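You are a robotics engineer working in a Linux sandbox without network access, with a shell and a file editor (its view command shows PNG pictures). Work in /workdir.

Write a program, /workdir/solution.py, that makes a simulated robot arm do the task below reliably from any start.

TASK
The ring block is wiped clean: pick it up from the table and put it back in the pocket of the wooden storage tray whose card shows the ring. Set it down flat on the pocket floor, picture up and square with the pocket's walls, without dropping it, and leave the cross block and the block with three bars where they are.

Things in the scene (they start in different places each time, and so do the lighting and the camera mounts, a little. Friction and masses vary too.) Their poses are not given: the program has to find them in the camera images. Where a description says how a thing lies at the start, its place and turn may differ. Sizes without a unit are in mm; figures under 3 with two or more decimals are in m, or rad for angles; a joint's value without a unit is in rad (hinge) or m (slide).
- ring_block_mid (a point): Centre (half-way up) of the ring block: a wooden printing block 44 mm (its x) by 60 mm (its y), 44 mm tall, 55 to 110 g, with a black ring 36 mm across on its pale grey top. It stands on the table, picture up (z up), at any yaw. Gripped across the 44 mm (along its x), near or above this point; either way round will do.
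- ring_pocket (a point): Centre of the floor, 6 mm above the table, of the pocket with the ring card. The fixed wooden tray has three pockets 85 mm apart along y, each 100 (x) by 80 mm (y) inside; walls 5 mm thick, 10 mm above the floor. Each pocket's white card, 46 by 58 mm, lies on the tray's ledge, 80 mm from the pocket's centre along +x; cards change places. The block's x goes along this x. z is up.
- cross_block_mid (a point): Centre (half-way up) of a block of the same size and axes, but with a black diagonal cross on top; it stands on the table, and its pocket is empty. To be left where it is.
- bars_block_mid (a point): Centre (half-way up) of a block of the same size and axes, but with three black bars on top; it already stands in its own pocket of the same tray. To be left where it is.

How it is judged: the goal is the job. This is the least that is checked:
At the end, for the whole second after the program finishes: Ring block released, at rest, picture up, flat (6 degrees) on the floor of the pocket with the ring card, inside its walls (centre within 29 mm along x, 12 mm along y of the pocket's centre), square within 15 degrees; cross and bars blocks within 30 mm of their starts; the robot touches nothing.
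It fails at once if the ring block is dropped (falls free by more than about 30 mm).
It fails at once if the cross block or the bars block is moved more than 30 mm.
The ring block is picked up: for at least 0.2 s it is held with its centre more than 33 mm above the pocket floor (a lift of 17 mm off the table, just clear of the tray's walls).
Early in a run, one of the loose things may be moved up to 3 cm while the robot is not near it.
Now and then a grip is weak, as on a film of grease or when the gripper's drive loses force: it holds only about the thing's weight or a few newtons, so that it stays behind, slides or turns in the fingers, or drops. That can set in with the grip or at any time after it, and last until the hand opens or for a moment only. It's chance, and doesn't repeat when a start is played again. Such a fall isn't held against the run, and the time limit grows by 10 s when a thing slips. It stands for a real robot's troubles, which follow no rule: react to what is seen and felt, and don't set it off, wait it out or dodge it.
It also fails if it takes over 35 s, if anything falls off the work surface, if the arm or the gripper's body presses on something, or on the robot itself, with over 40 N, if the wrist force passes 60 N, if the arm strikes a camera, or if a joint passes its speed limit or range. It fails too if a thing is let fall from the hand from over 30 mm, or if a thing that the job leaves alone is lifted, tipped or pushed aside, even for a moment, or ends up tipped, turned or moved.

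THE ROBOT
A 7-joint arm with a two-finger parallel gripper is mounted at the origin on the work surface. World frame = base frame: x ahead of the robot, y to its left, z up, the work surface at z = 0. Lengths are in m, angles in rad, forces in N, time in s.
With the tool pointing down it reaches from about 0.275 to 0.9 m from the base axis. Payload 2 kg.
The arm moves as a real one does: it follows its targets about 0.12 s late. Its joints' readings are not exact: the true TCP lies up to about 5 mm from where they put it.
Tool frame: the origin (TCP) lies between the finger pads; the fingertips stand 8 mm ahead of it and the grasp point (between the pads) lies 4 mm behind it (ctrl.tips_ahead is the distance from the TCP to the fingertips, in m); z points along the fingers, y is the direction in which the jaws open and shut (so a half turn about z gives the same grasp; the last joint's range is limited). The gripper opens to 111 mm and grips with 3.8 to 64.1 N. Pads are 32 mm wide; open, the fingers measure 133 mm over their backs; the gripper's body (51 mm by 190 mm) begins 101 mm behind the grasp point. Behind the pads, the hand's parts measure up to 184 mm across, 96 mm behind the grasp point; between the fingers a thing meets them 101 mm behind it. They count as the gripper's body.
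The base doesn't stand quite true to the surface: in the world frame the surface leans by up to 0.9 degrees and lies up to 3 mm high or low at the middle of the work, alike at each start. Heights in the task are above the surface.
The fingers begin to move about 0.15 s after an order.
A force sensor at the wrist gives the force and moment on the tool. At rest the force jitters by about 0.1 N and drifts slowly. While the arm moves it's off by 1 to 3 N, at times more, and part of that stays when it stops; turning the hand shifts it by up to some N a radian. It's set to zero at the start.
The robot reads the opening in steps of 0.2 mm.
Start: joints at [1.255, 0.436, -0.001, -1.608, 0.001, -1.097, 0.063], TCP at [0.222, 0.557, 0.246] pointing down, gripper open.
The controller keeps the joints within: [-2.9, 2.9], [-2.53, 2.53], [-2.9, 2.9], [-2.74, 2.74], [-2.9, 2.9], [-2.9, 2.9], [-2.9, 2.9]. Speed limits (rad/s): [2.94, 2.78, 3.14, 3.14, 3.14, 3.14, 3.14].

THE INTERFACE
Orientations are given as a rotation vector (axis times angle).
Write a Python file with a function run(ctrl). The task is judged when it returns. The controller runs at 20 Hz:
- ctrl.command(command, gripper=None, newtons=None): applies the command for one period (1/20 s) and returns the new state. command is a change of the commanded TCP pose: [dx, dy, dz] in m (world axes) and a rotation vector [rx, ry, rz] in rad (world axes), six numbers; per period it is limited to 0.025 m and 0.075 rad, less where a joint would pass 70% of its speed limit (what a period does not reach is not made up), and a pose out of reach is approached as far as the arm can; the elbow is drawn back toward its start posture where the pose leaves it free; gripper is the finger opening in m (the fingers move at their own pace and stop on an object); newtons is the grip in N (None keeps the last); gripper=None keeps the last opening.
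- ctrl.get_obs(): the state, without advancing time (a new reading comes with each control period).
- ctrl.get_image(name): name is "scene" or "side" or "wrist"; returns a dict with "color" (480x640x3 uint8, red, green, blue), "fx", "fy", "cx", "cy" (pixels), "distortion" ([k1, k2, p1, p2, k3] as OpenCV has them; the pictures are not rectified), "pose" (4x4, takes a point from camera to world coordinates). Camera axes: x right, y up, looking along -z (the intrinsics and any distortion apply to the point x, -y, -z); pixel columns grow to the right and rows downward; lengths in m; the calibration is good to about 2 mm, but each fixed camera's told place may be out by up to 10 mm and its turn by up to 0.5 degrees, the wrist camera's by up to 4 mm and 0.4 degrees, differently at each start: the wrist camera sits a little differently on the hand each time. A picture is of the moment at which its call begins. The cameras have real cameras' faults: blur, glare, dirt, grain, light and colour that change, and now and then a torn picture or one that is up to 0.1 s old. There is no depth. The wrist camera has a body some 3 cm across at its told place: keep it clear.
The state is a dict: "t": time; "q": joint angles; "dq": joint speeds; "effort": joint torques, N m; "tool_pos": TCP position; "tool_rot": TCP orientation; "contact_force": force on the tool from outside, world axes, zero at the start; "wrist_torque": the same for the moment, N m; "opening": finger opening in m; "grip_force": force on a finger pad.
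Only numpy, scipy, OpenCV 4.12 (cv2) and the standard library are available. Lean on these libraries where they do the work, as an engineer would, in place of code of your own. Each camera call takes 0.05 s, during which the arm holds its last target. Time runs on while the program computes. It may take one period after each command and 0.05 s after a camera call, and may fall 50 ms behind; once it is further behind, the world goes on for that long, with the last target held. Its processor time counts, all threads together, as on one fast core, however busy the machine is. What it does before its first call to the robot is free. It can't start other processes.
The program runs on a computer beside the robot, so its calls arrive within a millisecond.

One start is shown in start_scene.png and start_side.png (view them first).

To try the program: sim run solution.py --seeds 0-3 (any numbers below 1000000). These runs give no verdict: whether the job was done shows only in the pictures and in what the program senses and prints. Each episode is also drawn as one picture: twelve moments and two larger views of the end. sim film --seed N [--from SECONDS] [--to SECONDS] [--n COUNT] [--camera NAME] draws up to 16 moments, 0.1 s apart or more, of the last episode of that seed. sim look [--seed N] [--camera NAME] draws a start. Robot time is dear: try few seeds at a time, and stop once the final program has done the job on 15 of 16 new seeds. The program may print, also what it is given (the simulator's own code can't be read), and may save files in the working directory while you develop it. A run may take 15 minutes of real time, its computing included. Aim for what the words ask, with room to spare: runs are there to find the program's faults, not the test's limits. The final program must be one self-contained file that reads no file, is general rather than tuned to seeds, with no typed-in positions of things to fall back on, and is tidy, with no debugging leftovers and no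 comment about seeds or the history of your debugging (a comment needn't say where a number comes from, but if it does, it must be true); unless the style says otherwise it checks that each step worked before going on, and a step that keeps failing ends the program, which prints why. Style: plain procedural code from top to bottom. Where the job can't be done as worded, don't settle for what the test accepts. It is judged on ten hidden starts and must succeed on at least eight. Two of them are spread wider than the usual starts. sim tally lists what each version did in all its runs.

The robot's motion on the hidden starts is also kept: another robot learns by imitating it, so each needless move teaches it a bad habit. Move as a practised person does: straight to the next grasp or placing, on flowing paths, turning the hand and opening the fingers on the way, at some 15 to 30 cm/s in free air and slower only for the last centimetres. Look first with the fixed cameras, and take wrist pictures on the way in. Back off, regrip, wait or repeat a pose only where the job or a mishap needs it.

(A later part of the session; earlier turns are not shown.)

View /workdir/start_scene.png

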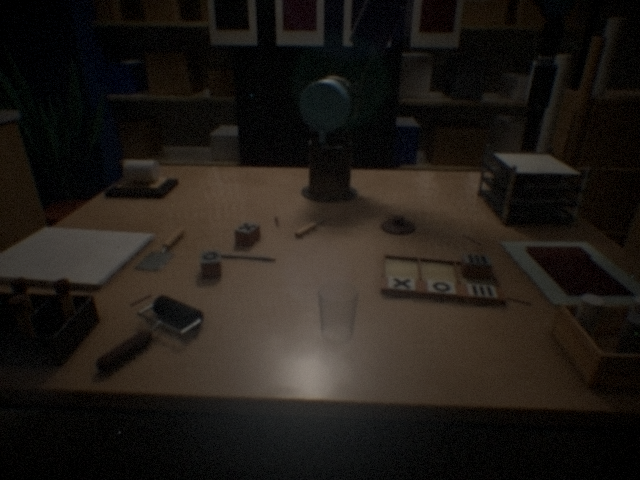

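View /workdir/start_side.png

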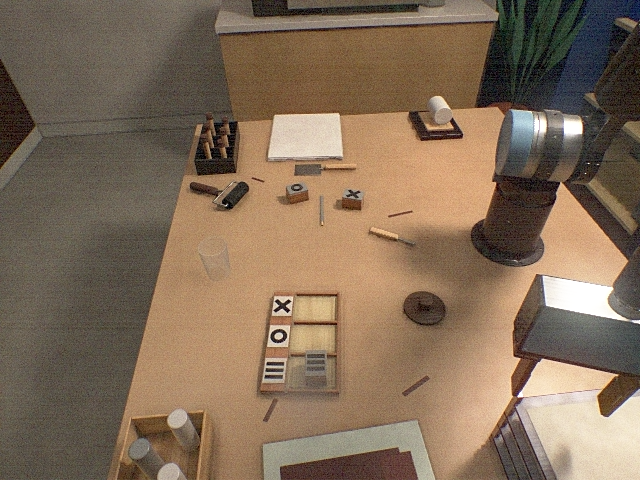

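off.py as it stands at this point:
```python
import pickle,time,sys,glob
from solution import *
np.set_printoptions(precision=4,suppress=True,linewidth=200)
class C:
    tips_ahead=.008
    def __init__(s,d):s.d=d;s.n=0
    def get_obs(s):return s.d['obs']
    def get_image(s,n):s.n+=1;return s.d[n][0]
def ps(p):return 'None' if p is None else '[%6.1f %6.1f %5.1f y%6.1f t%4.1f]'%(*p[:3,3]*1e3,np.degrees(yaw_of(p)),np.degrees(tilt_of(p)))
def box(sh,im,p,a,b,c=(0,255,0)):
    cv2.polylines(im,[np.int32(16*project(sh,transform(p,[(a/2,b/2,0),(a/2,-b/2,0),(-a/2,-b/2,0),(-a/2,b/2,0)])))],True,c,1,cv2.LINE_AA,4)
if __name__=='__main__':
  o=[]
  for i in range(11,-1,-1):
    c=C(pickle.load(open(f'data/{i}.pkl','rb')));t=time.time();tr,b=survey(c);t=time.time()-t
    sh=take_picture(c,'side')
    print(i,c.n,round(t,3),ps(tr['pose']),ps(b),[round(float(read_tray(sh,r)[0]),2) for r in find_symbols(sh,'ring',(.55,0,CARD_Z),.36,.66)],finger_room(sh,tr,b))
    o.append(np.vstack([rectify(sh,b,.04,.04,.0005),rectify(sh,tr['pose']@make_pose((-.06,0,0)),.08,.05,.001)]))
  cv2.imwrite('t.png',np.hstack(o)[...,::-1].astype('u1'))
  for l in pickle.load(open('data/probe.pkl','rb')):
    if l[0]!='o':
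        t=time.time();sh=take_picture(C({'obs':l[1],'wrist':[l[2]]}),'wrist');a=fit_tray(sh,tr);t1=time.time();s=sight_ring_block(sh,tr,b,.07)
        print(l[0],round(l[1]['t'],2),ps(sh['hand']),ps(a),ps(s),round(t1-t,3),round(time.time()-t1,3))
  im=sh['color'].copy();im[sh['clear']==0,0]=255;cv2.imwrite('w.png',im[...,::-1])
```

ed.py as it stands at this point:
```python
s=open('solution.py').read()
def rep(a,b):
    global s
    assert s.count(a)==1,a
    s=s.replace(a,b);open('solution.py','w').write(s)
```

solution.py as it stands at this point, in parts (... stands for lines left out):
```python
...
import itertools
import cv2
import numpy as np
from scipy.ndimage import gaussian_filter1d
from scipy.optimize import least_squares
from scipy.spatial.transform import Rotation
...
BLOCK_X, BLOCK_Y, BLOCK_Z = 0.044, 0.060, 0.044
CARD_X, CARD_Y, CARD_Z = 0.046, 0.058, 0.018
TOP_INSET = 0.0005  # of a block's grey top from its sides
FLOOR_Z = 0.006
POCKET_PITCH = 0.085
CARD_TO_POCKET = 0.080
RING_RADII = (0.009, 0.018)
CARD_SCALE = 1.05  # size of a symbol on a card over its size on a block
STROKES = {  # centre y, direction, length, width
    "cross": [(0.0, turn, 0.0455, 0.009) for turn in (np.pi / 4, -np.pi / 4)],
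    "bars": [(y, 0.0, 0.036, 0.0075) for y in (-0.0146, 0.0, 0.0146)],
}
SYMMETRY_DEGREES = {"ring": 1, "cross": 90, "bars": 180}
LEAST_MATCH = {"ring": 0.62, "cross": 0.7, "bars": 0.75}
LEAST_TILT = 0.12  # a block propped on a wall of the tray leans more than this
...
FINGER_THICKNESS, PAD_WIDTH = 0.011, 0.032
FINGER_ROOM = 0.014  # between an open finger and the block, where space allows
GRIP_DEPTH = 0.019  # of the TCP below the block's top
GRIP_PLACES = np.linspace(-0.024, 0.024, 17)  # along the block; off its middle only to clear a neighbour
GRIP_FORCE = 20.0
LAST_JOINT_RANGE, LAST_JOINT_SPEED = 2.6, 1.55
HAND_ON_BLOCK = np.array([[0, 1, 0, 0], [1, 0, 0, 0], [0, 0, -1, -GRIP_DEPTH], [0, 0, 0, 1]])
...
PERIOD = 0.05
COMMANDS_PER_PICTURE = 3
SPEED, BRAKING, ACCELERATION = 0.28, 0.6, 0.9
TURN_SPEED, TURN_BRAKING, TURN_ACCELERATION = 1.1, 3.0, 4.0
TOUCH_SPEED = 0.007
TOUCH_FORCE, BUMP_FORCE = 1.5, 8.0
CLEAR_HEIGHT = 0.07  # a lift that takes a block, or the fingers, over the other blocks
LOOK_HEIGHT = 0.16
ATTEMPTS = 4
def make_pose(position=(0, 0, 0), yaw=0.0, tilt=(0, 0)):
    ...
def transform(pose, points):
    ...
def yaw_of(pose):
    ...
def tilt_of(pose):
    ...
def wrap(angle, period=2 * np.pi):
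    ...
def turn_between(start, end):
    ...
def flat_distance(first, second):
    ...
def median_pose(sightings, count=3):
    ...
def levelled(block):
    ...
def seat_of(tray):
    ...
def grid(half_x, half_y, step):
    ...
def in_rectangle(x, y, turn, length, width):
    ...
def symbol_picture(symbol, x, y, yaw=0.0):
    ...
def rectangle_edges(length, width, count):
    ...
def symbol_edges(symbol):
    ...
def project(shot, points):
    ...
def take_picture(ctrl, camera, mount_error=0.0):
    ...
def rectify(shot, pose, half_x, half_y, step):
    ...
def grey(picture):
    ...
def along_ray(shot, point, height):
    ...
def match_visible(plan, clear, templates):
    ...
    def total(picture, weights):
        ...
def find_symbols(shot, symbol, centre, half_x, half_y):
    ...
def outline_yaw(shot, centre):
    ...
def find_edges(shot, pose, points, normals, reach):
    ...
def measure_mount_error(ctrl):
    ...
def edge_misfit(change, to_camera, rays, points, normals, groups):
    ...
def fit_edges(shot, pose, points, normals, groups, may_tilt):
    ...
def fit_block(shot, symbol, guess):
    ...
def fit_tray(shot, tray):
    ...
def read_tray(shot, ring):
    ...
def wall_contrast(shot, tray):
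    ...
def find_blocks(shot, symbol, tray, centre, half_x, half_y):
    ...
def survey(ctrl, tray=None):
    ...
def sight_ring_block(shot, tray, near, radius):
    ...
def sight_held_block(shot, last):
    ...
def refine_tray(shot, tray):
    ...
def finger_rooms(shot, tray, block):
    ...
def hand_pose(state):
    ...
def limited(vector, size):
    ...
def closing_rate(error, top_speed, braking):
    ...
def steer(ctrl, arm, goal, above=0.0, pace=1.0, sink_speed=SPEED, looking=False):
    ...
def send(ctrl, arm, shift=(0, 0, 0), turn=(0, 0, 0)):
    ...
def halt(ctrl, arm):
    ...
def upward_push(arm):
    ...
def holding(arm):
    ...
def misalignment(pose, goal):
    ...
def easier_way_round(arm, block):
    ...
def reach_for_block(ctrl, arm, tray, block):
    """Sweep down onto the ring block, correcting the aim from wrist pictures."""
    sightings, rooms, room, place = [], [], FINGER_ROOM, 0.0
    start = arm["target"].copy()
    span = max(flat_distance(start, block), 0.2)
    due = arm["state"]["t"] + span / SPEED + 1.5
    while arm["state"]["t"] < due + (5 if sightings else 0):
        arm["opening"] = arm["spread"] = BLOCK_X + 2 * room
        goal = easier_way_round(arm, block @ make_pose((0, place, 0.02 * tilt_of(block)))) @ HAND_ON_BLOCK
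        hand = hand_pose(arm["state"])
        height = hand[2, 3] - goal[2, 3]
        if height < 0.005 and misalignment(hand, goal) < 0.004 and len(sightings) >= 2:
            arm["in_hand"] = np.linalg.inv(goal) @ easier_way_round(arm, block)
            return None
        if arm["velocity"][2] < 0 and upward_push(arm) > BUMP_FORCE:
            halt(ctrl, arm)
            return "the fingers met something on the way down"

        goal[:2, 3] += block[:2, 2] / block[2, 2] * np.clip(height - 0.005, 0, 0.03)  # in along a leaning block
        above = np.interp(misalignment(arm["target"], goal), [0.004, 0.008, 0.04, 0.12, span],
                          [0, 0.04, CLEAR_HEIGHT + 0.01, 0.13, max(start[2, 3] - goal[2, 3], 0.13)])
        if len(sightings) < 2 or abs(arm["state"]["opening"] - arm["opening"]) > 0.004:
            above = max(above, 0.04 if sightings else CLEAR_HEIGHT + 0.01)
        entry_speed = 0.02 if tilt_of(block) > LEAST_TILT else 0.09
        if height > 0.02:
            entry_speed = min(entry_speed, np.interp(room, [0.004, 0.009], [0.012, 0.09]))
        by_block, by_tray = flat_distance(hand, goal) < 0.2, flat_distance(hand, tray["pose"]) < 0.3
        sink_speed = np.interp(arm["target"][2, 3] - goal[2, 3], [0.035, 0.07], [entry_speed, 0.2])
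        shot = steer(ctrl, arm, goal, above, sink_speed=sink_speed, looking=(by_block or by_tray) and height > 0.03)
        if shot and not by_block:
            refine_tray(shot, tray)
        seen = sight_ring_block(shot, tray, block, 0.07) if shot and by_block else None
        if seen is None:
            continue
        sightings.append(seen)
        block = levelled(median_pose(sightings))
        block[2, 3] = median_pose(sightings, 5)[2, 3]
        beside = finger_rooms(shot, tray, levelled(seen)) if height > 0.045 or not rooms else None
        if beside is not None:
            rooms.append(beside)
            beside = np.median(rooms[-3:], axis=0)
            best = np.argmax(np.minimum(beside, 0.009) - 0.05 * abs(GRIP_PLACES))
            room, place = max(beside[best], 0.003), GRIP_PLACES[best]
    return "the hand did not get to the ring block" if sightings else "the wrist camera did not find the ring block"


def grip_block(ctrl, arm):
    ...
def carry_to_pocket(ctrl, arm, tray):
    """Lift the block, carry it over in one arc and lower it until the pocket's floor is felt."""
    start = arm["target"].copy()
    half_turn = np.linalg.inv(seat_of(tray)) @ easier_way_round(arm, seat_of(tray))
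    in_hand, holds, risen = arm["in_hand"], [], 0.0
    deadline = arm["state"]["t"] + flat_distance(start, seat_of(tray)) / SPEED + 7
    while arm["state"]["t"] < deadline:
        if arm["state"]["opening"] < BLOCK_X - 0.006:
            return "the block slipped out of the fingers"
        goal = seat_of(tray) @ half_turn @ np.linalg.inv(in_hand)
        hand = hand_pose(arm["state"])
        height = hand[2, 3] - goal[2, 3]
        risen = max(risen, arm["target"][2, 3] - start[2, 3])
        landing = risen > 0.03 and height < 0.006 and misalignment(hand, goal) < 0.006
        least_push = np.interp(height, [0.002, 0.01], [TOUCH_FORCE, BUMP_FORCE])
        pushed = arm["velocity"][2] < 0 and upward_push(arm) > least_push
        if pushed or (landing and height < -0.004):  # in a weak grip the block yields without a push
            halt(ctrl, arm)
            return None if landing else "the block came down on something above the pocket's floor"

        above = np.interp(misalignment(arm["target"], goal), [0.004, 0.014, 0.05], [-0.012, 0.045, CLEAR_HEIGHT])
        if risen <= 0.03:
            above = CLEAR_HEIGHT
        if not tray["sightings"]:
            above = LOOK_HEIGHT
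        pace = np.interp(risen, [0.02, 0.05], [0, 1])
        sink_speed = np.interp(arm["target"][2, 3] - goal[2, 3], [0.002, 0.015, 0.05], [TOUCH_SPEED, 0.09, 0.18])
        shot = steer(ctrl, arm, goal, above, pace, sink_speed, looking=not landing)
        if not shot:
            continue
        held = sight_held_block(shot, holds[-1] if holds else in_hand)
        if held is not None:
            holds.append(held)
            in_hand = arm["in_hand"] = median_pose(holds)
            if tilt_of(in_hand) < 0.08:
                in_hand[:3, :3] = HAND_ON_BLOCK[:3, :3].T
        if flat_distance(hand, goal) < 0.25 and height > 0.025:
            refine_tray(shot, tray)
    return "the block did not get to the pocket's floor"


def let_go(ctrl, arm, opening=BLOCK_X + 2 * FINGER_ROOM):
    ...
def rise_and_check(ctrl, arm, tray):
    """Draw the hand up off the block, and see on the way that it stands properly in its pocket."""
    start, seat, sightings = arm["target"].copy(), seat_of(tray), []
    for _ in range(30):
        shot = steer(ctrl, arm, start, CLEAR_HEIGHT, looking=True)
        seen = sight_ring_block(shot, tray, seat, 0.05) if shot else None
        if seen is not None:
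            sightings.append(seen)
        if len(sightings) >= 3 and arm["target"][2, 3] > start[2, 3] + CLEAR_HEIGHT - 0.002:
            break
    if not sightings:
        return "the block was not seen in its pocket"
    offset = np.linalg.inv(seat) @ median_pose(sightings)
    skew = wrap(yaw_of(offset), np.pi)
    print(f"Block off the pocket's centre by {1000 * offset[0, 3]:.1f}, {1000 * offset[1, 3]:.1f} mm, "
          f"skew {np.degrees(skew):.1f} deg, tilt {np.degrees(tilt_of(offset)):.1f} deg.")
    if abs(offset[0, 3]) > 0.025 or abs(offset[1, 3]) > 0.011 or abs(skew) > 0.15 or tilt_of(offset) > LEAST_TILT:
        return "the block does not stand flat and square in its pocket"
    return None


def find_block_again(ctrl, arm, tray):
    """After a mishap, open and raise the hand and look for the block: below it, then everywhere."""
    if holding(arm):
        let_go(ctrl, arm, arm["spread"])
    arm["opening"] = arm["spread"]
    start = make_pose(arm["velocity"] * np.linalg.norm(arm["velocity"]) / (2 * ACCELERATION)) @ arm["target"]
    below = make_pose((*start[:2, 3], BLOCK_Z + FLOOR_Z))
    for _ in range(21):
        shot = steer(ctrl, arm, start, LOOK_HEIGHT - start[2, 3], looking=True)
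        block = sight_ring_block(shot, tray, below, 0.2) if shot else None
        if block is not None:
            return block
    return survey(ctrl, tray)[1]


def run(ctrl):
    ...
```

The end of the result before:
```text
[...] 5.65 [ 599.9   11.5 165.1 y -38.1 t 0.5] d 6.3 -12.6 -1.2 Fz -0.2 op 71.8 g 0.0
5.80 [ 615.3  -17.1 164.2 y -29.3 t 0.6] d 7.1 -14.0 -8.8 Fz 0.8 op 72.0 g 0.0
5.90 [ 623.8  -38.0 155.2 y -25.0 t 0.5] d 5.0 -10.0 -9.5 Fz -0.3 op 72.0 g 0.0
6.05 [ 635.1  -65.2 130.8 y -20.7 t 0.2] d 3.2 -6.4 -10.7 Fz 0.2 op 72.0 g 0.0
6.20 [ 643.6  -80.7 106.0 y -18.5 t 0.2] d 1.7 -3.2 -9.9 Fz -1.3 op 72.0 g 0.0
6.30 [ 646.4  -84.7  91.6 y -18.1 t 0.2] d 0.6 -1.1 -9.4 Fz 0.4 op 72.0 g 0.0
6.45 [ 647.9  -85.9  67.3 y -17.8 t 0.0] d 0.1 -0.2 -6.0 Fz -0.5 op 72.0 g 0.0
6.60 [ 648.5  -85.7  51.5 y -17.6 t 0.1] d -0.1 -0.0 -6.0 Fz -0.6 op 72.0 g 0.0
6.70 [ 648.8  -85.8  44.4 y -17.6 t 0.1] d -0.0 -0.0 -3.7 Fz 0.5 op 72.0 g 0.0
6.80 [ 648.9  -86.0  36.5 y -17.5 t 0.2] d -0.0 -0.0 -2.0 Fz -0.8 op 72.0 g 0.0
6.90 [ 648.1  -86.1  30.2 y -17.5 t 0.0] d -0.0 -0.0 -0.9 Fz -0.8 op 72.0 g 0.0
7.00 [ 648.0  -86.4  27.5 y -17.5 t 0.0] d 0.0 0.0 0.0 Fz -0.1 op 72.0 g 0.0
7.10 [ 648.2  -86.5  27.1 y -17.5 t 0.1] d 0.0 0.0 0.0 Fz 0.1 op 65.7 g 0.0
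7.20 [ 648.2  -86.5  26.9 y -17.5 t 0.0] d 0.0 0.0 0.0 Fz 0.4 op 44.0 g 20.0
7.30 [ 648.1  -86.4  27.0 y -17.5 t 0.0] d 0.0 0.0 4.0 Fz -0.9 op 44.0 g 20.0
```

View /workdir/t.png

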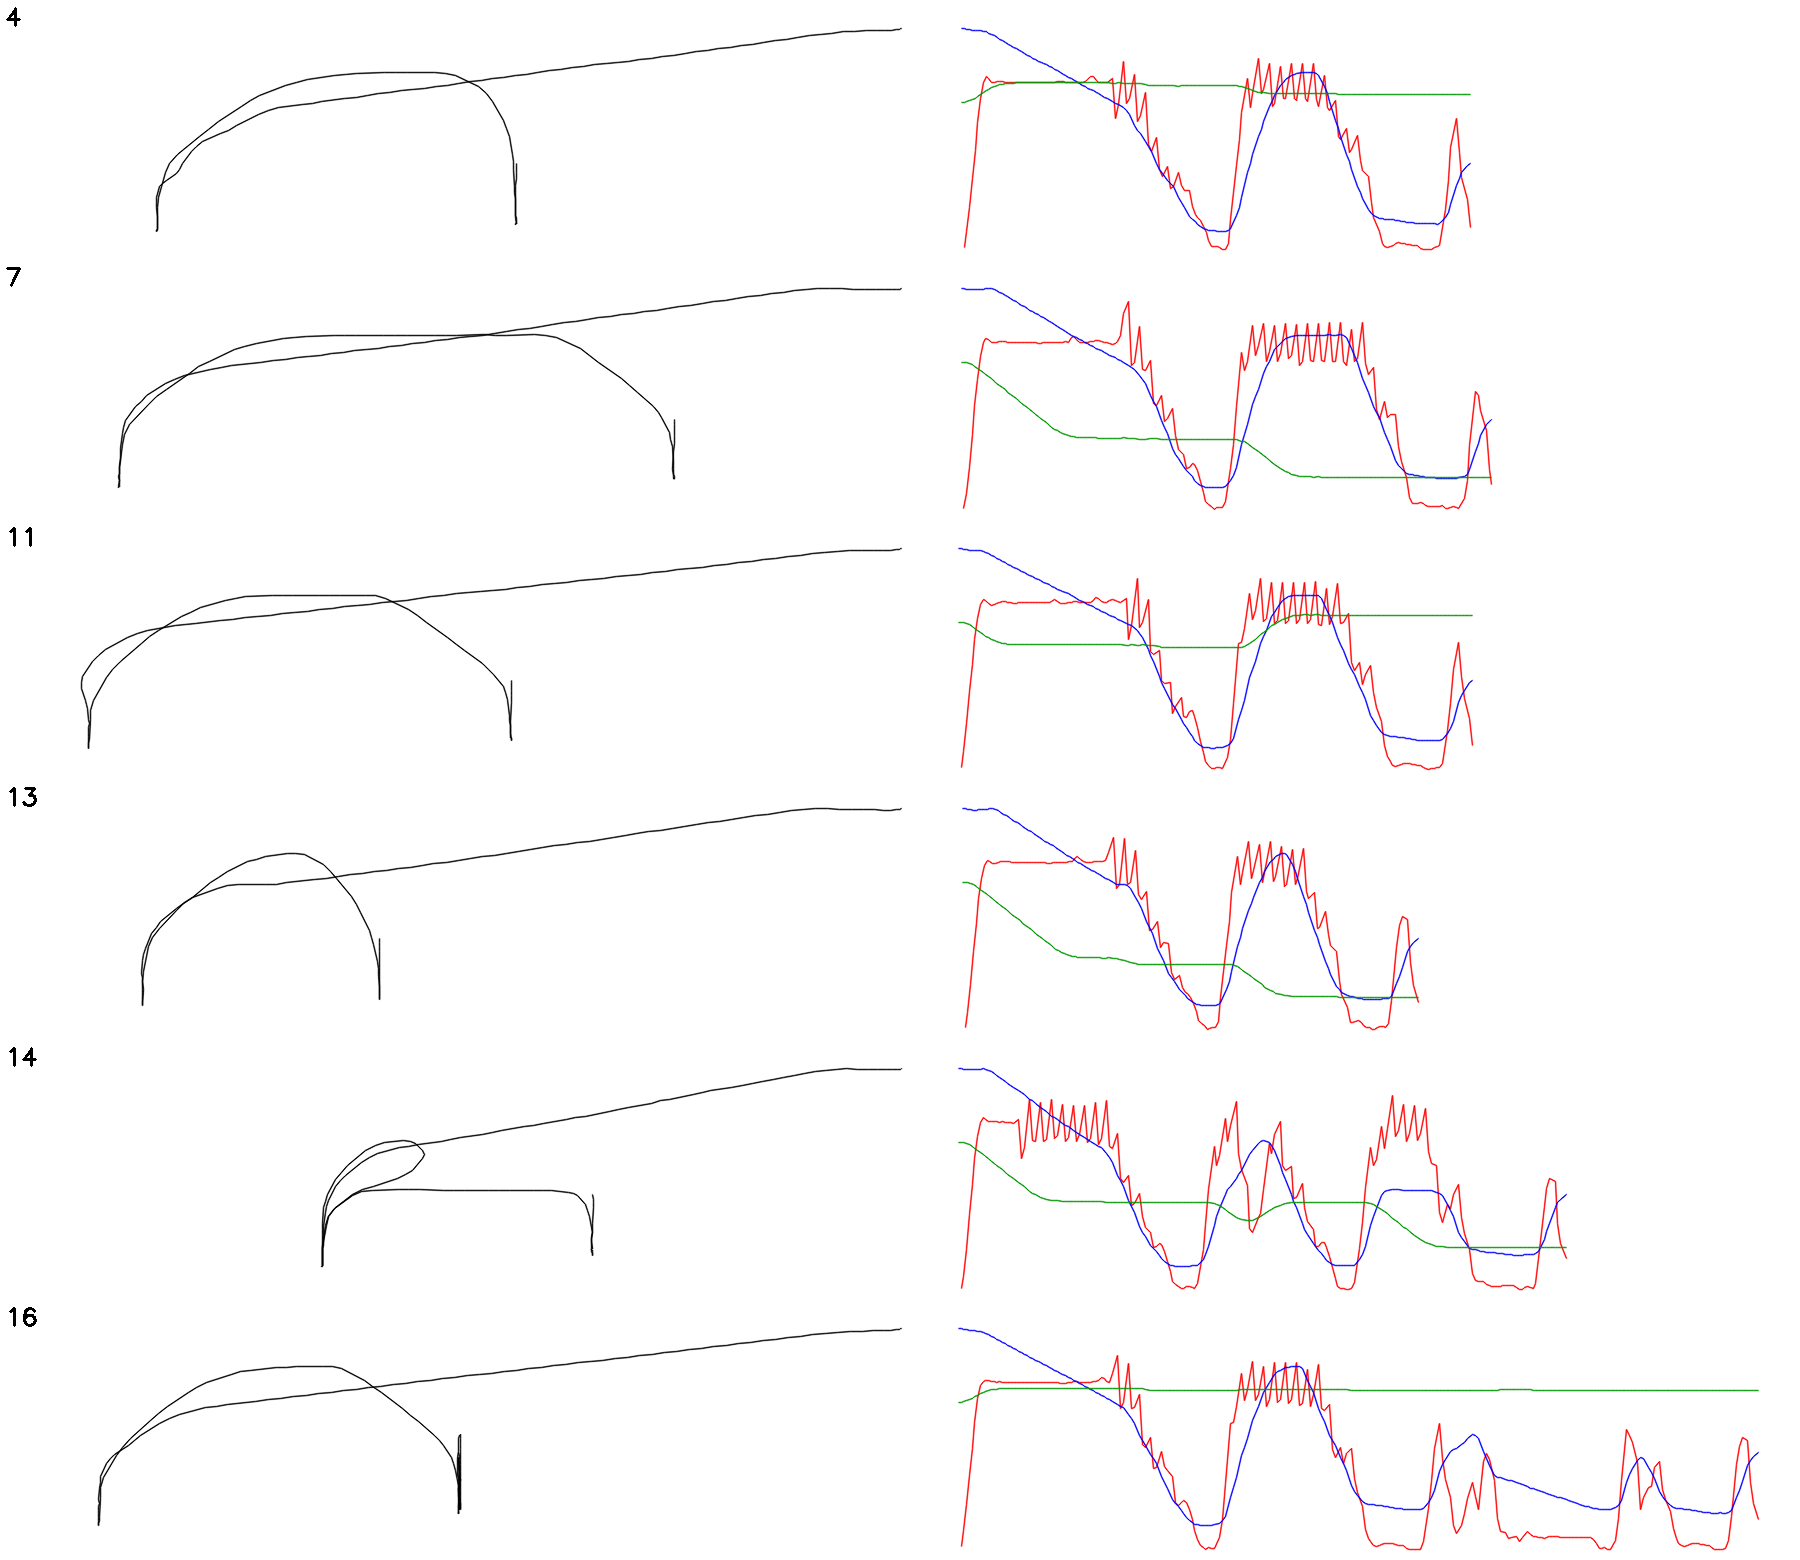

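```bash
cd /workdir; cat > tr.py <<'E'
from off import *
for s in sys.argv[1:]:
    L=pickle.load(open(f'data/run{s}.pkl','rb'));tr,b=survey(C({'obs':L[0][1],'side':[L[0][2]]}))
    ref=median_pose([l[2] for l in L if l[0]=='f' and l[1]=='fit_tray' and l[2] is not None],50);tr['pose']=ref;out=[]
    for l in L:
        if l[0]=='wrist' and l[1]['opening']<.046 and flat_distance(hand_pose(l[1]),seat_of(tr))<.25 and l[1]['tool_pos'][2]<.125:
            sh=take_picture(C({'obs':l[1],'wrist':[l[2]]}),'wrist')
            out.append('/'.join('-' if p is None else '%.1f'%(1e3*(p-ref)[2,3])+('(y%.1f)'%np.degrees(yaw_of(p)-yaw_of(ref)) if abs(yaw_of(p)-yaw_of(ref))>.015 else '') for p in (fit_tray(sh,tr),fit_tray(sh,{'pose':ref,'cards':{'ring':0}}))))
    print(s,[round(v/.085) for v in tr['cards'].values()],round(np.degrees(yaw_of(sh['hand']))),' '.join(out))
E
python3 tr.py 0 1 2 3 4 5 6 7 8 9 10 11 12 13 14
```

```text
0 [0, -1, 1] 78 -/- -/-0.6 -/-2.1 -0.4/-2.6 0.0/-1.7 -0.1/-2.1 -0.2/-1.3 -0.3/-1.5
1 [0, 2, 1] 100 -/- -/- -/- 0.6/-1.6 0.3/0.4 0.2/-0.2 0.1/-0.6
2 [0, -2, -1] 79 -2.9/- -0.8/0.1 0.4/1.7 0.4/0.4 0.1/0.1 -0.2/-0.2 -2.3/-2.3
3 [0, -1, -2] 91 0.3/- 0.3/- 0.6/-0.9 -0.5/-0.6 0.2/0.1 -0.4/-0.4 -4.2/-4.2 0.0/0.0
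4 [0, 2, 1] 80 -0.0/-0.5 -0.0/-0.5 0.0/-0.6
5 [0, -1, 1] 84 -/- 0.2/- -0.2/-1.3 -0.0/-0.7 0.0/-0.5 -0.0/-0.5 -0.3/-0.5 -0.3/-0.7
6 [0, 1, 2] 83 -/- -/- -0.8/-0.8 0.6/-1.7 0.3/0.3 -0.0/-0.8 0.1/-0.4 -1.7/-2.2
7 [0, -1, -2] -97 -0.0/0.3 -0.0/-0.0 0.5/0.3
8 [0, 1, 2] 91 -0.1/-1.3 -0.3/-0.7 -0.4/-1.1
9 [0, 1, 2] -84 -/- -/- -/- -0.6/-0.2 0.1/0.1 -0.1/-0.1
10 [0, 1, 2] 91 -0.0/-1.0 0.1/-0.5 -2.6/-3.4
11 [0, -2, -1] 78 -0.7/-0.7 -0.2/-0.2 0.1/0.1
12 [0, 2, 1] 82 -/- -/- -/- 0.8/- 0.3/-0.9 0.0/-0.1 -6.7/-6.9 -1.9/-3.0
13 [0, 1, 2] -96 -0.4/0.9 1.5/1.5 -1.1/-1.1
14 [0, 1, -1] -82 -/- -/- -0.6/- -0.1/-0.7 -0.2/0.3 -0.0/-0.2 0.2/0.1
```

```bash
cd /workdir; python3 - <<'E'
from ed import rep
rep('''        by_block, by_tray = flat_distance(hand, goal) < 0.2, flat_distance(hand, tray["pose"]) < 0.3
''','')
rep('''        shot = steer(ctrl, arm, goal, above, sink_speed=sink_speed, looking=(by_block or by_tray) and height > 0.03)
        if shot and not by_block:
            refine_tray(shot, tray)
''','''        looking = flat_distance(hand, goal) < 0.2 and height > 0.03
        shot = steer(ctrl, arm, goal, above, sink_speed=sink_speed, looking=looking)
''')
rep("if shot and by_block else","if shot else")
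rep('''        if not tray["sightings"]:
''','''        if len(tray["sightings"]) < 2 and flat_distance(hand, goal) < 0.04:  # a wider view of the cards is needed
''')
E
python3 -m pyflakes solution.py 2>/dev/null; awk 'length>120' solution.py; sed -n '/--- motion/,$p' solution.py; sim run solution.py --seeds 1000-1007 | grep -v printed | sed 's/(forces smoothed.*limit)//'
```

```text
# ---------------------------------------------------------------- motion

def hand_pose(state):
    return make_pose(state["tool_pos"], state["tool_rot"][2], state["tool_rot"][:2])


def limited(vector, size):
    return vector * min(1.0, size / max(np.linalg.norm(vector), 1e-9))


def closing_rate(error, top_speed, braking):
    """The velocity that closes an error with even braking and a soft finish."""
    size, ease = np.linalg.norm(error), 0.1 * braking
    return error / max(size, 1e-9) * min(top_speed, np.sqrt(2 * braking * size + ease ** 2) - ease)


def steer(ctrl, arm, goal, above=0.0, pace=1.0, sink_speed=SPEED, looking=False):
    """One smooth step toward a point above the goal; pace scales the level motion and the turn.

    While looking, it returns a wrist picture every few steps, and the steps are
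    longer by the time that the pictures take.
    """
    interval = PERIOD * (1 + looking / COMMANDS_PER_PICTURE)
    error = goal[:3, 3] + (0, 0, above) - arm["target"][:3, 3]
    velocity = np.append(closing_rate(error[:2], SPEED * pace, BRAKING),
                         max(closing_rate(error[2], SPEED, BRAKING), -sink_speed))
    spin = closing_rate(turn_between(arm["target"], goal), TURN_SPEED * pace, TURN_BRAKING)
    swing = np.cross(arm["target"][:3, 3], arm["velocity"])[2] / np.sum(arm["target"][:2, 3] ** 2)
    spin[2] = np.clip(spin[2], swing - LAST_JOINT_SPEED, swing + LAST_JOINT_SPEED)
    arm["velocity"] += limited(limited(velocity, SPEED) - arm["velocity"], ACCELERATION * interval)
    arm["spin"] += limited(spin - arm["spin"], TURN_ACCELERATION * interval)
    send(ctrl, arm, arm["velocity"] * interval, arm["spin"] * interval)
    arm["steps"] += 1
    if looking and arm["steps"] % COMMANDS_PER_PICTURE == 0:
        return take_picture(ctrl, "wrist", arm["mount_error"])
    return None


def send(ctrl, arm, shift=(0, 0, 0), turn=(0, 0, 0)):
    """Command one period, keeping track of the controller's target pose."""
    arm["target"][:3, 3] += shift
    arm["target"][:3, :3] = Rotation.from_rotvec(turn).as_matrix() @ arm["target"][:3, :3]
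    arm["state"] = ctrl.command(np.array([*shift, *turn], float), gripper=arm["opening"], newtons=GRIP_FORCE)
    arm["loads"].append(arm["state"]["contact_force"][2])

    # A lead over the hand that the latest commands cannot explain was cut off by the controller: forget it.
    arm["moves"].append(np.abs([*shift, *turn]))
    recent, hand = np.sum(arm["moves"][-6:], axis=0), hand_pose(arm["state"])
    allowed = recent + 0.1 * recent[:3].sum() + np.repeat([0.002, 0.01], 3)
    lead = np.append(arm["target"][:3, 3] - hand[:3, 3], turn_between(hand, arm["target"])).clip(-allowed, allowed)
    arm["target"][:3, 3] = hand[:3, 3] + lead[:3]
    arm["target"][:3, :3] = Rotation.from_rotvec(lead[3:]).as_matrix() @ hand[:3, :3]


def halt(ctrl, arm):
    """Stop at the present height, taking back the descent that the arm has yet to follow."""
    arm["velocity"][:] = arm["spin"][:] = 0
    send(ctrl, arm, (0, 0, np.clip(arm["state"]["tool_pos"][2] - arm["target"][2, 3], 0, 0.02)))


def upward_push(arm):
    """Upward force on the tool, over what the drifting sensor read shortly before."""
    return arm["loads"][-1] - np.median(arm["loads"][-12:])


def holding(arm):
    return arm["opening"] < BLOCK_X - 0.006 < arm["state"]["opening"]


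def misalignment(pose, goal):
    """How far the fingers are from being straight over their places at the goal."""
    return flat_distance(pose, goal) + 0.05 * np.linalg.norm(turn_between(pose, goal))


def easier_way_round(arm, block):
    """The block's pose or its half turn: the one that the hand turns less for, within its range."""
    hand = hand_pose(arm["state"])
    swing = wrap(np.arctan2(block[1, 3], block[0, 3]) - np.arctan2(hand[1, 3], hand[0, 3]))
    options = [block, block @ make_pose(yaw=np.pi)]
    turns = np.array([wrap(yaw_of(option @ HAND_ON_BLOCK) - yaw_of(hand)) for option in options])
    out_of_range = abs(arm["state"]["q"][6] + swing - turns) > LAST_JOINT_RANGE
    return options[np.argmin(abs(turns) + 10 * out_of_range)]


# ---------------------------------------------------------------- the steps of the job
# Each step returns None when it has worked, and otherwise what went wrong.

def reach_for_block(ctrl, arm, tray, block):
    """Sweep down onto the ring block, correcting the aim from wrist pictures."""
    sightings, rooms, room, place = [], [], FINGER_ROOM, 0.0
    start = arm["target"].copy()
    span = max(flat_distance(start, block), 0.2)
    due = arm["state"]["t"] + span / SPEED + 1.5
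    while arm["state"]["t"] < due + (5 if sightings else 0):
        arm["opening"] = arm["spread"] = BLOCK_X + 2 * room
        goal = easier_way_round(arm, block @ make_pose((0, place, 0.02 * tilt_of(block)))) @ HAND_ON_BLOCK
        hand = hand_pose(arm["state"])
        height = hand[2, 3] - goal[2, 3]
        if height < 0.005 and misalignment(hand, goal) < 0.004 and len(sightings) >= 2:
            arm["in_hand"] = np.linalg.inv(goal) @ easier_way_round(arm, block)
            return None
        if arm["velocity"][2] < 0 and upward_push(arm) > BUMP_FORCE:
            halt(ctrl, arm)
            return "the fingers met something on the way down"

        goal[:2, 3] += block[:2, 2] / block[2, 2] * np.clip(height - 0.005, 0, 0.03)  # in along a leaning block
        above = np.interp(misalignment(arm["target"], goal), [0.004, 0.008, 0.04, 0.12, span],
                          [0, 0.04, CLEAR_HEIGHT + 0.01, 0.13, max(start[2, 3] - goal[2, 3], 0.13)])
        if len(sightings) < 2 or abs(arm["state"]["opening"] - arm["opening"]) > 0.004:
            above = max(above, 0.04 if sightings else CLEAR_HEIGHT + 0.01)
        entry_speed = 0.02 if tilt_of(block) > LEAST_TILT else 0.09
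        if height > 0.02:
            entry_speed = min(entry_speed, np.interp(room, [0.004, 0.009], [0.012, 0.09]))
        sink_speed = np.interp(arm["target"][2, 3] - goal[2, 3], [0.035, 0.07], [entry_speed, 0.2])
        looking = flat_distance(hand, goal) < 0.2 and height > 0.03
        shot = steer(ctrl, arm, goal, above, sink_speed=sink_speed, looking=looking)
        seen = sight_ring_block(shot, tray, block, 0.07) if shot else None
        if seen is None:
            continue
        sightings.append(seen)
        block = levelled(median_pose(sightings))
        block[2, 3] = median_pose(sightings, 5)[2, 3]
        beside = finger_rooms(shot, tray, levelled(seen)) if height > 0.045 or not rooms else None
        if beside is not None:
            rooms.append(beside)
            beside = np.median(rooms[-3:], axis=0)
            best = np.argmax(np.minimum(beside, 0.009) - 0.05 * abs(GRIP_PLACES))
            room, place = max(beside[best], 0.003), GRIP_PLACES[best]
    return "the hand did not get to the ring block" if sightings else "the wrist camera did not find the ring block"


def grip_block(ctrl, arm):
    """Close the fingers as the hand settles, and check that they stop on the block."""
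    arm["opening"] = 0.0
    arm["velocity"][:] = arm["spin"][:] = 0
    for _ in range(30):
        before = arm["state"]["opening"]
        send(ctrl, arm)
        opening = arm["state"]["opening"]
        if opening < BLOCK_X - 0.006:
            break
        if opening < BLOCK_X + 0.004 and abs(opening - before) < 0.0005:
            return None
    return "the fingers did not close on the block's width"


def carry_to_pocket(ctrl, arm, tray):
    """Lift the block, carry it over in one arc and lower it until the pocket's floor is felt."""
    start = arm["target"].copy()
    half_turn = np.linalg.inv(seat_of(tray)) @ easier_way_round(arm, seat_of(tray))
    in_hand, holds, risen = arm["in_hand"], [], 0.0
    deadline = arm["state"]["t"] + flat_distance(start, seat_of(tray)) / SPEED + 7
    while arm["state"]["t"] < deadline:
        if arm["state"]["opening"] < BLOCK_X - 0.006:
            return "the block slipped out of the fingers"
        goal = seat_of(tray) @ half_turn @ np.linalg.inv(in_hand)
        hand = hand_pose(arm["state"])
        height = hand[2, 3] - goal[2, 3]
        risen = max(risen, arm["target"][2, 3] - start[2, 3])
        landing = risen > 0.03 and height < 0.006 and misalignment(hand, goal) < 0.006
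        least_push = np.interp(height, [0.002, 0.01], [TOUCH_FORCE, BUMP_FORCE])
        pushed = arm["velocity"][2] < 0 and upward_push(arm) > least_push
        if pushed or (landing and height < -0.004):  # in a weak grip the block yields without a push
            halt(ctrl, arm)
            return None if landing else "the block came down on something above the pocket's floor"

        above = np.interp(misalignment(arm["target"], goal), [0.004, 0.014, 0.05], [-0.012, 0.045, CLEAR_HEIGHT])
        if risen <= 0.03:
            above = CLEAR_HEIGHT
        if len(tray["sightings"]) < 2 and flat_distance(hand, goal) < 0.04:  # a wider view of the cards is needed
            above = LOOK_HEIGHT
        pace = np.interp(risen, [0.02, 0.05], [0, 1])
        sink_speed = np.interp(arm["target"][2, 3] - goal[2, 3], [0.002, 0.015, 0.05], [TOUCH_SPEED, 0.09, 0.18])
        shot = steer(ctrl, arm, goal, above, pace, sink_speed, looking=not landing)
        if not shot:
            continue
        held = sight_held_block(shot, holds[-1] if holds else in_hand)
        if held is not None:
            holds.append(held)
            in_hand = arm["in_hand"] = median_pose(holds)
            if tilt_of(in_hand) < 0.08:
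                in_hand[:3, :3] = HAND_ON_BLOCK[:3, :3].T
        if flat_distance(hand, goal) < 0.25 and height > 0.025:
            refine_tray(shot, tray)
    return "the block did not get to the pocket's floor"


def let_go(ctrl, arm, opening=BLOCK_X + 2 * FINGER_ROOM):
    """Open the fingers, and check that they have come off the block."""
    arm["opening"] = opening
    for _ in range(30):
        send(ctrl, arm)
        if arm["state"]["opening"] > BLOCK_X + 0.004:
            return None
    return "the fingers did not open"


def rise_and_check(ctrl, arm, tray):
    """Draw the hand up off the block, and see on the way that it stands properly in its pocket."""
    start, seat, sightings = arm["target"].copy(), seat_of(tray), []
    for _ in range(30):
        shot = steer(ctrl, arm, start, CLEAR_HEIGHT, looking=True)
        seen = sight_ring_block(shot, tray, seat, 0.05) if shot else None
        if seen is not None:
            sightings.append(seen)
        if len(sightings) >= 3 and arm["target"][2, 3] > start[2, 3] + CLEAR_HEIGHT - 0.002:
            break
    if not sightings:
        return "the block was not seen in its pocket"
    offset = np.linalg.inv(seat) @ median_pose(sightings)
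    skew = wrap(yaw_of(offset), np.pi)
    print(f"Block off the pocket's centre by {1000 * offset[0, 3]:.1f}, {1000 * offset[1, 3]:.1f} mm, "
          f"skew {np.degrees(skew):.1f} deg, tilt {np.degrees(tilt_of(offset)):.1f} deg.")
    if abs(offset[0, 3]) > 0.025 or abs(offset[1, 3]) > 0.011 or abs(skew) > 0.15 or tilt_of(offset) > LEAST_TILT:
        return "the block does not stand flat and square in its pocket"
    return None


def find_block_again(ctrl, arm, tray):
    """After a mishap, open and raise the hand and look for the block: below it, then everywhere."""
    if holding(arm):
        let_go(ctrl, arm, arm["spread"])
    arm["opening"] = arm["spread"]
    start = make_pose(arm["velocity"] * np.linalg.norm(arm["velocity"]) / (2 * ACCELERATION)) @ arm["target"]
    below = make_pose((*start[:2, 3], BLOCK_Z + FLOOR_Z))
    for _ in range(21):
        shot = steer(ctrl, arm, start, LOOK_HEIGHT - start[2, 3], looking=True)
        block = sight_ring_block(shot, tray, below, 0.2) if shot else None
        if block is not None:
            return block
    return survey(ctrl, tray)[1]


def run(ctrl):
    tray, block = survey(ctrl)
    if block is None:
        print(f"Stopped: the fixed cameras do not show the {'tray' if tray is None else 'ring block'}.")
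        return
    tray["sightings"] = []
    mount_error = measure_mount_error(ctrl)
    state = ctrl.get_obs()
    arm = {"state": state, "target": hand_pose(state), "opening": state["opening"], "mount_error": mount_error,
           "velocity": np.zeros(3), "spin": np.zeros(3), "loads": [0.0], "moves": [], "steps": 0}
    for _ in range(ATTEMPTS):
        trouble = (reach_for_block(ctrl, arm, tray, block)
                   or grip_block(ctrl, arm)
                   or carry_to_pocket(ctrl, arm, tray)
                   or let_go(ctrl, arm)
                   or rise_and_check(ctrl, arm, tray))
        if trouble is None:
            print("Done: the ring block stands in its pocket.")
            return
        print(f"At {arm['state']['t']:.1f} s {trouble}.")
        if holding(arm) and (hand_pose(arm["state"]) @ arm["in_hand"])[2, 3] > seat_of(tray)[2, 3] + 0.018:
            print("Stopped: the block is too high to let go of.")
            return
        block = find_block_again(ctrl, arm, tray)
        if block is None:
            print("Stopped: no camera shows the ring block picture up.")
            return
    print(f"Stopped after {ATTEMPTS} attempts: {trouble}.")
seed 1000: ran (9.75 s, 0.1 s of it while the program computed)
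  peaks : {'wrist_N': 8.78, 'joint_speed': 0.21}
    Block off the pocket's centre by 0.5, -0.1 mm, skew 0.5 deg, tilt 1.1 deg.
    Done: the ring block stands in its pocket.
seed 1001: ran (10.17 s, 0.07 s of it while the program computed)
  peaks : {'wrist_N': 11.33, 'joint_speed': 0.33}
    Block off the pocket's centre by 0.3, 0.1 mm, skew 0.3 deg, tilt 0.4 deg.
    Done: the ring block stands in its pocket.
seed 1002: ran (10.01 s, 0.06 s of it while the program computed)
  peaks : {'wrist_N': 13.32, 'joint_speed': 0.25}
    Block off the pocket's centre by 0.6, -0.4 mm, skew -0.1 deg, tilt 0.1 deg.
    Done: the ring block stands in its pocket.
seed 1003: ran (10.55 s, 0.05 s of it while the program computed)
  peaks : {'wrist_N': 21.32, 'joint_speed': 0.46}
    Block off the pocket's centre by 0.3, 0.1 mm, skew 0.1 deg, tilt 0.4 deg.
    Done: the ring block stands in its pocket.
seed 1004: ran (10.01 s, 0.06 s of it while the program computed)
  peaks : {'wrist_N': 8.61, 'joint_speed': 0.54}
    Block off the pocket's centre by 0.4, 0.0 mm, skew 0.3 deg, tilt 1.3 deg.
    Done: the ring block stands in its pocket.
seed 1005: ran (11.25 s, 0.05 s of it while the program computed)
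  peaks : {'wrist_N': 9.91, 'joint_speed': 0.23}
    Block off the pocket's centre by 0.3, 0.2 mm, skew 0.2 deg, tilt 1.0 deg.
    Done: the ring block stands in its pocket.
seed 1006: ran (9.75 s, 0.05 s of it while the program computed)
  peaks : {'wrist_N': 11.03, 'joint_speed': 0.29}
    Block off the pocket's centre by 0.5, -0.1 mm, skew -0.1 deg, tilt 0.7 deg.
    Done: the ring block stands in its pocket.
seed 1007: ran (9.65 s)
  peaks : {'wrist_N': 9.59, 'joint_speed': 0.3}
    Block off the pocket's centre by 0.4, 1.6 mm, skew -0.1 deg, tilt 1.1 deg.
    Done: the ring block stands in its pocket.
seed 1000 drawn, picture: /workdir/pics/film_41_1000.png
seed 1001 drawn, picture: /workdir/pics/film_41_1001.png
seed 1002 drawn, picture: /workdir/pics/film_41_1002.png
seed 1003 drawn, picture: /workdir/pics/film_41_1003.png
seed 1004 drawn, picture: /workdir/pics/film_41_1004.png
seed 1005 drawn, picture: /workdir/pics/film_41_1005.png
seed 1006 drawn, picture: /workdir/pics/film_41_1006.png
seed 1007 drawn, picture: /workdir/pics/film_41_1007.png
8 run
```

```bash
cd /workdir; sim run solution.py --seeds 1008-1015 | grep -v 'printed\|drawn' | sed 's/(forces smoothed.*limit)//'; sim tally | tail -6; python3 -c "
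import cv2,glob,numpy as np
o=[]
for s in range(1000,1016):
    im=cv2.imread(glob.glob(f'pics/film_*_{s}.png')[0])[675:];im=cv2.resize(im,(640,240),interpolation=cv2.INTER_AREA);cv2.putText(im,str(s),(5,230),0,.7,(0,255,255),2);o.append(im)
o+=[o[0]*0]*2
cv2.imwrite('t.png',np.vstack([np.hstack(o[i:i+3]) for i in range(0,18,3)]))"
```

View /workdir/t.png

```text
seed 1008: ran (10.31 s, 0.06 s of it while the program computed)
  peaks : {'wrist_N': 8.06, 'joint_speed': 0.55}
    Block off the pocket's centre by 0.5, 0.1 mm, skew 0.5 deg, tilt 0.4 deg.
    Done: the ring block stands in its pocket.
seed 1009: ran (11.55 s, 0.05 s of it while the program computed)
  peaks : {'wrist_N': 8.55, 'joint_speed': 0.55}
    Block off the pocket's centre by 0.2, 0.2 mm, skew 0.5 deg, tilt 0.2 deg.
    Done: the ring block stands in its pocket.
seed 1010: ran (10.41 s, 0.06 s of it while the program computed)
  peaks : {'wrist_N': 9.28, 'joint_speed': 0.26}
    Block off the pocket's centre by 0.4, -0.3 mm, skew 0.4 deg, tilt 1.2 deg.
    Done: the ring block stands in its pocket.
seed 1011: ran (9.75 s, 0.05 s of it while the program computed)
  peaks : {'wrist_N': 20.63, 'joint_speed': 0.49}
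    Block off the pocket's centre by 0.5, 0.1 mm, skew 0.6 deg, tilt 0.2 deg.
    Done: the ring block stands in its pocket.
seed 1012: ran (10.95 s)
  peaks : {'wrist_N': 10.97, 'joint_speed': 0.23}
    Block off the pocket's centre by 0.2, 0.1 mm, skew -0.2 deg, tilt 2.3 deg.
    Done: the ring block stands in its pocket.
seed 1013: ran (9.47 s, 0.07 s of it while the program computed)
  peaks : {'wrist_N': 19.38, 'joint_speed': 0.49}
    Block off the pocket's centre by 0.4, -0.1 mm, skew 0.1 deg, tilt 0.3 deg.
    Done: the ring block stands in its pocket.
seed 1014: ran (9.45 s)
  peaks : {'wrist_N': 9.72, 'joint_speed': 0.52}
    Block off the pocket's centre by 0.6, 0.5 mm, skew 0.2 deg, tilt 1.5 deg.
    Done: the ring block stands in its pocket.
seed 1015: ran (11.46 s, 0.06 s of it while the program computed)
  peaks : {'wrist_N': 6.01, 'joint_speed': 0.55}
    Block off the pocket's centre by 0.4, 0.0 mm, skew -0.4 deg, tilt 0.7 deg.
    Done: the ring block stands in its pocket.
8 run
version 6, dev.py: 3 runs, on seeds 1-2,4; peak wrist force 12 N, highest fall 0 mm, largest shift of a thing to be left alone 0 mm
version 7, dev.py: 8 runs, on seeds 6-13; peak wrist force 20 N, highest fall 0 mm, largest shift of a thing to be left alone 0 mm
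version 8, dev.py: 1 runs, on seeds 14; peak wrist force 10 N, highest fall 0 mm, largest shift of a thing to be left alone 0 mm
version 9, dev.py: 1 runs, on seeds 15; peak wrist force 13 N, highest fall 0 mm, largest shift of a thing to be left alone 0 mm
version 10, dev.py: 1 runs, on seeds 16; peak wrist force 13 N, highest fall 0 mm, largest shift of a thing to be left alone 0 mm
version 11, solution.py as it stands: 16 runs, on seeds 1000-1015; peak wrist force 21 N, highest fall 0 mm, largest shift of a thing to be left alone 0 mm
```

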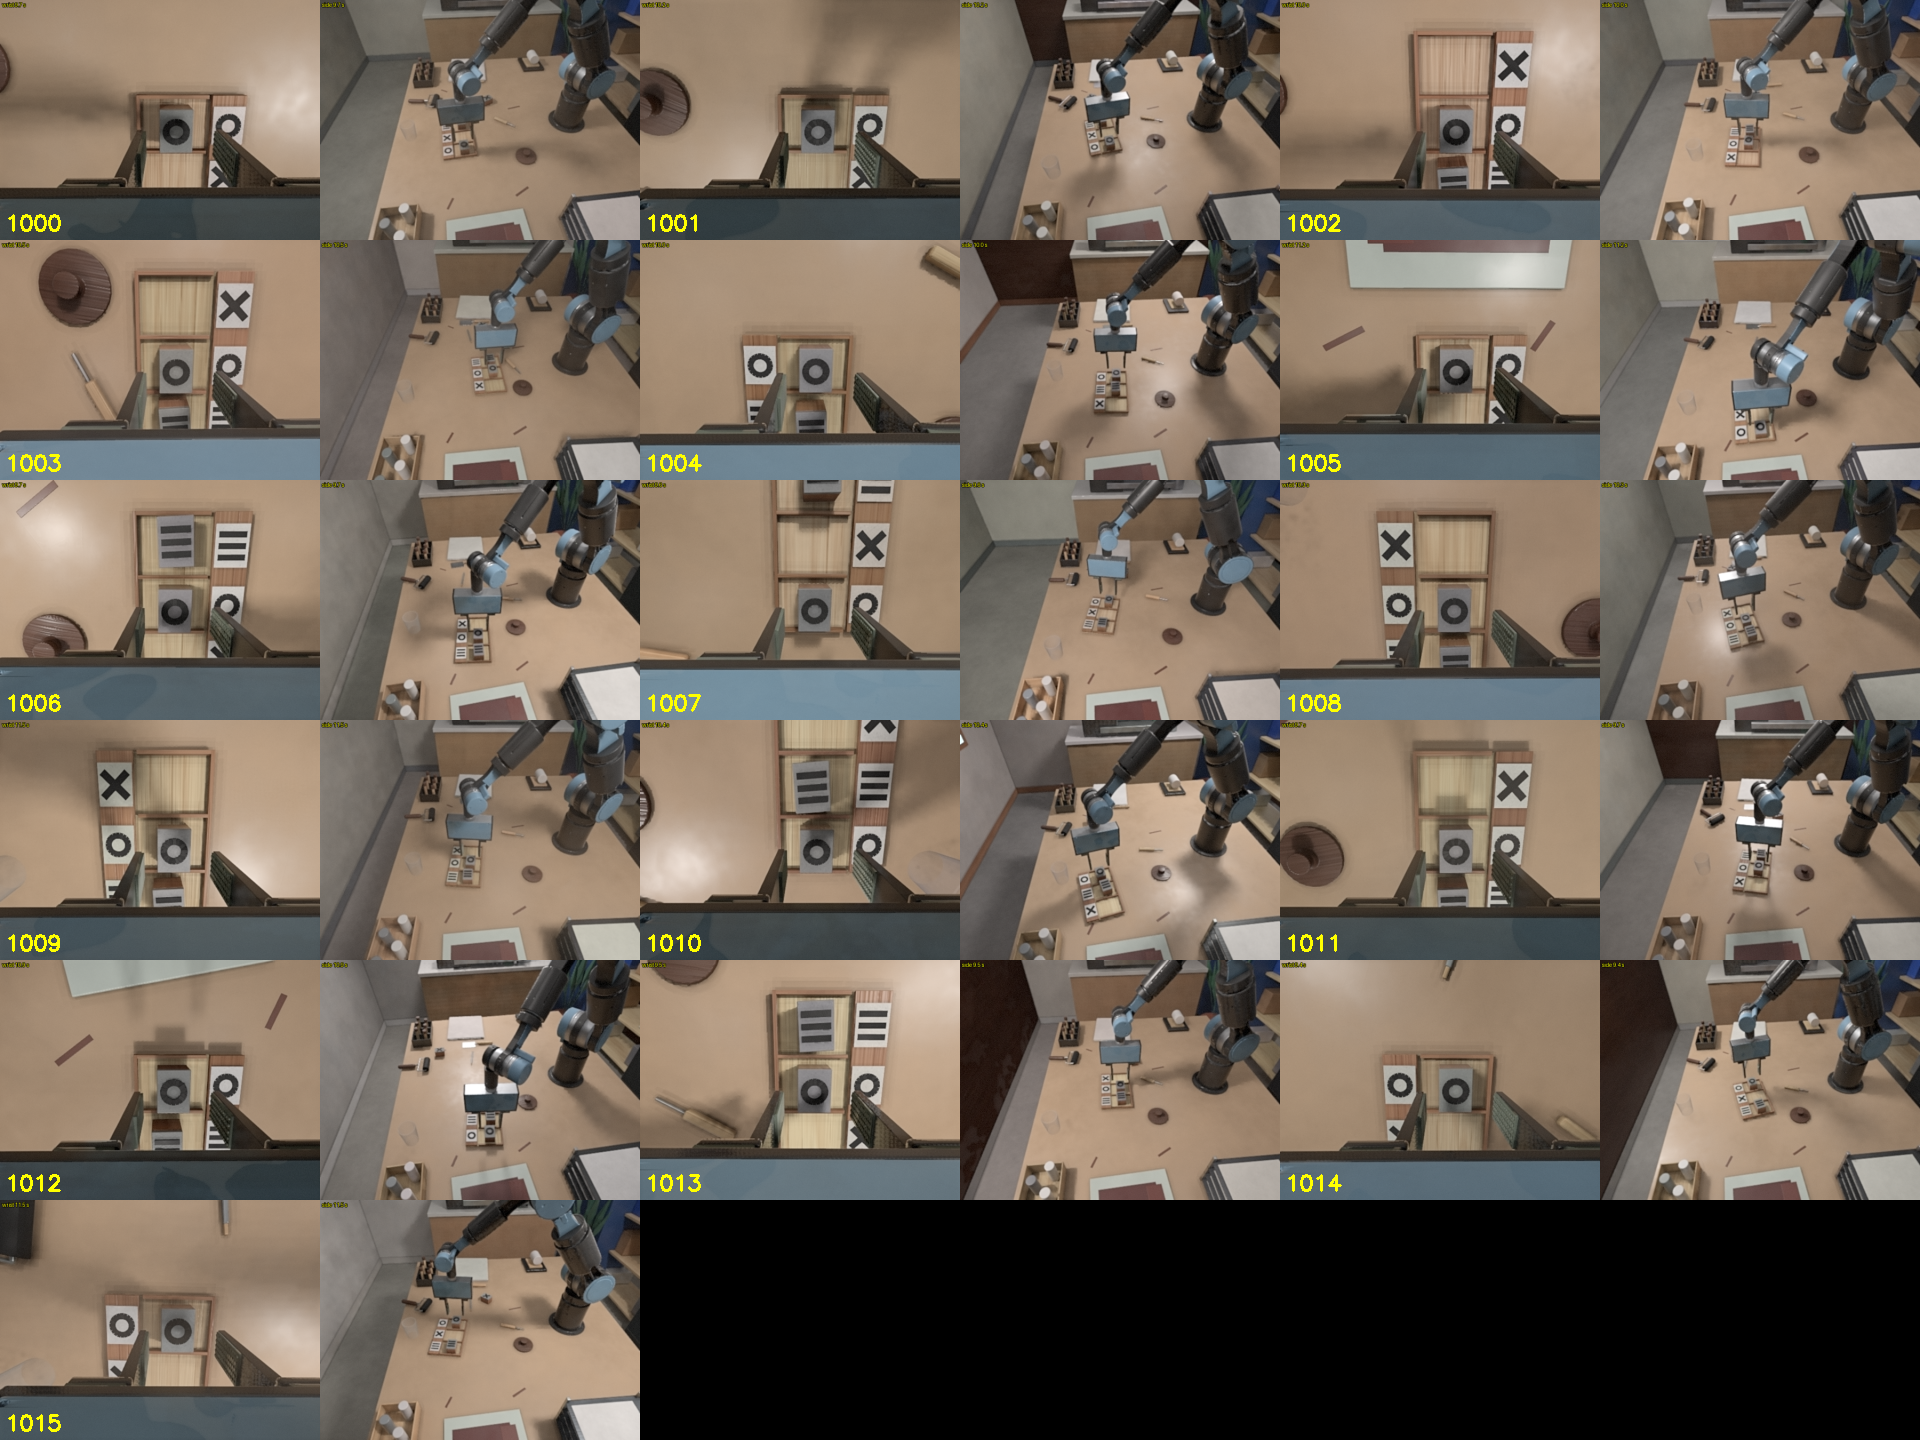

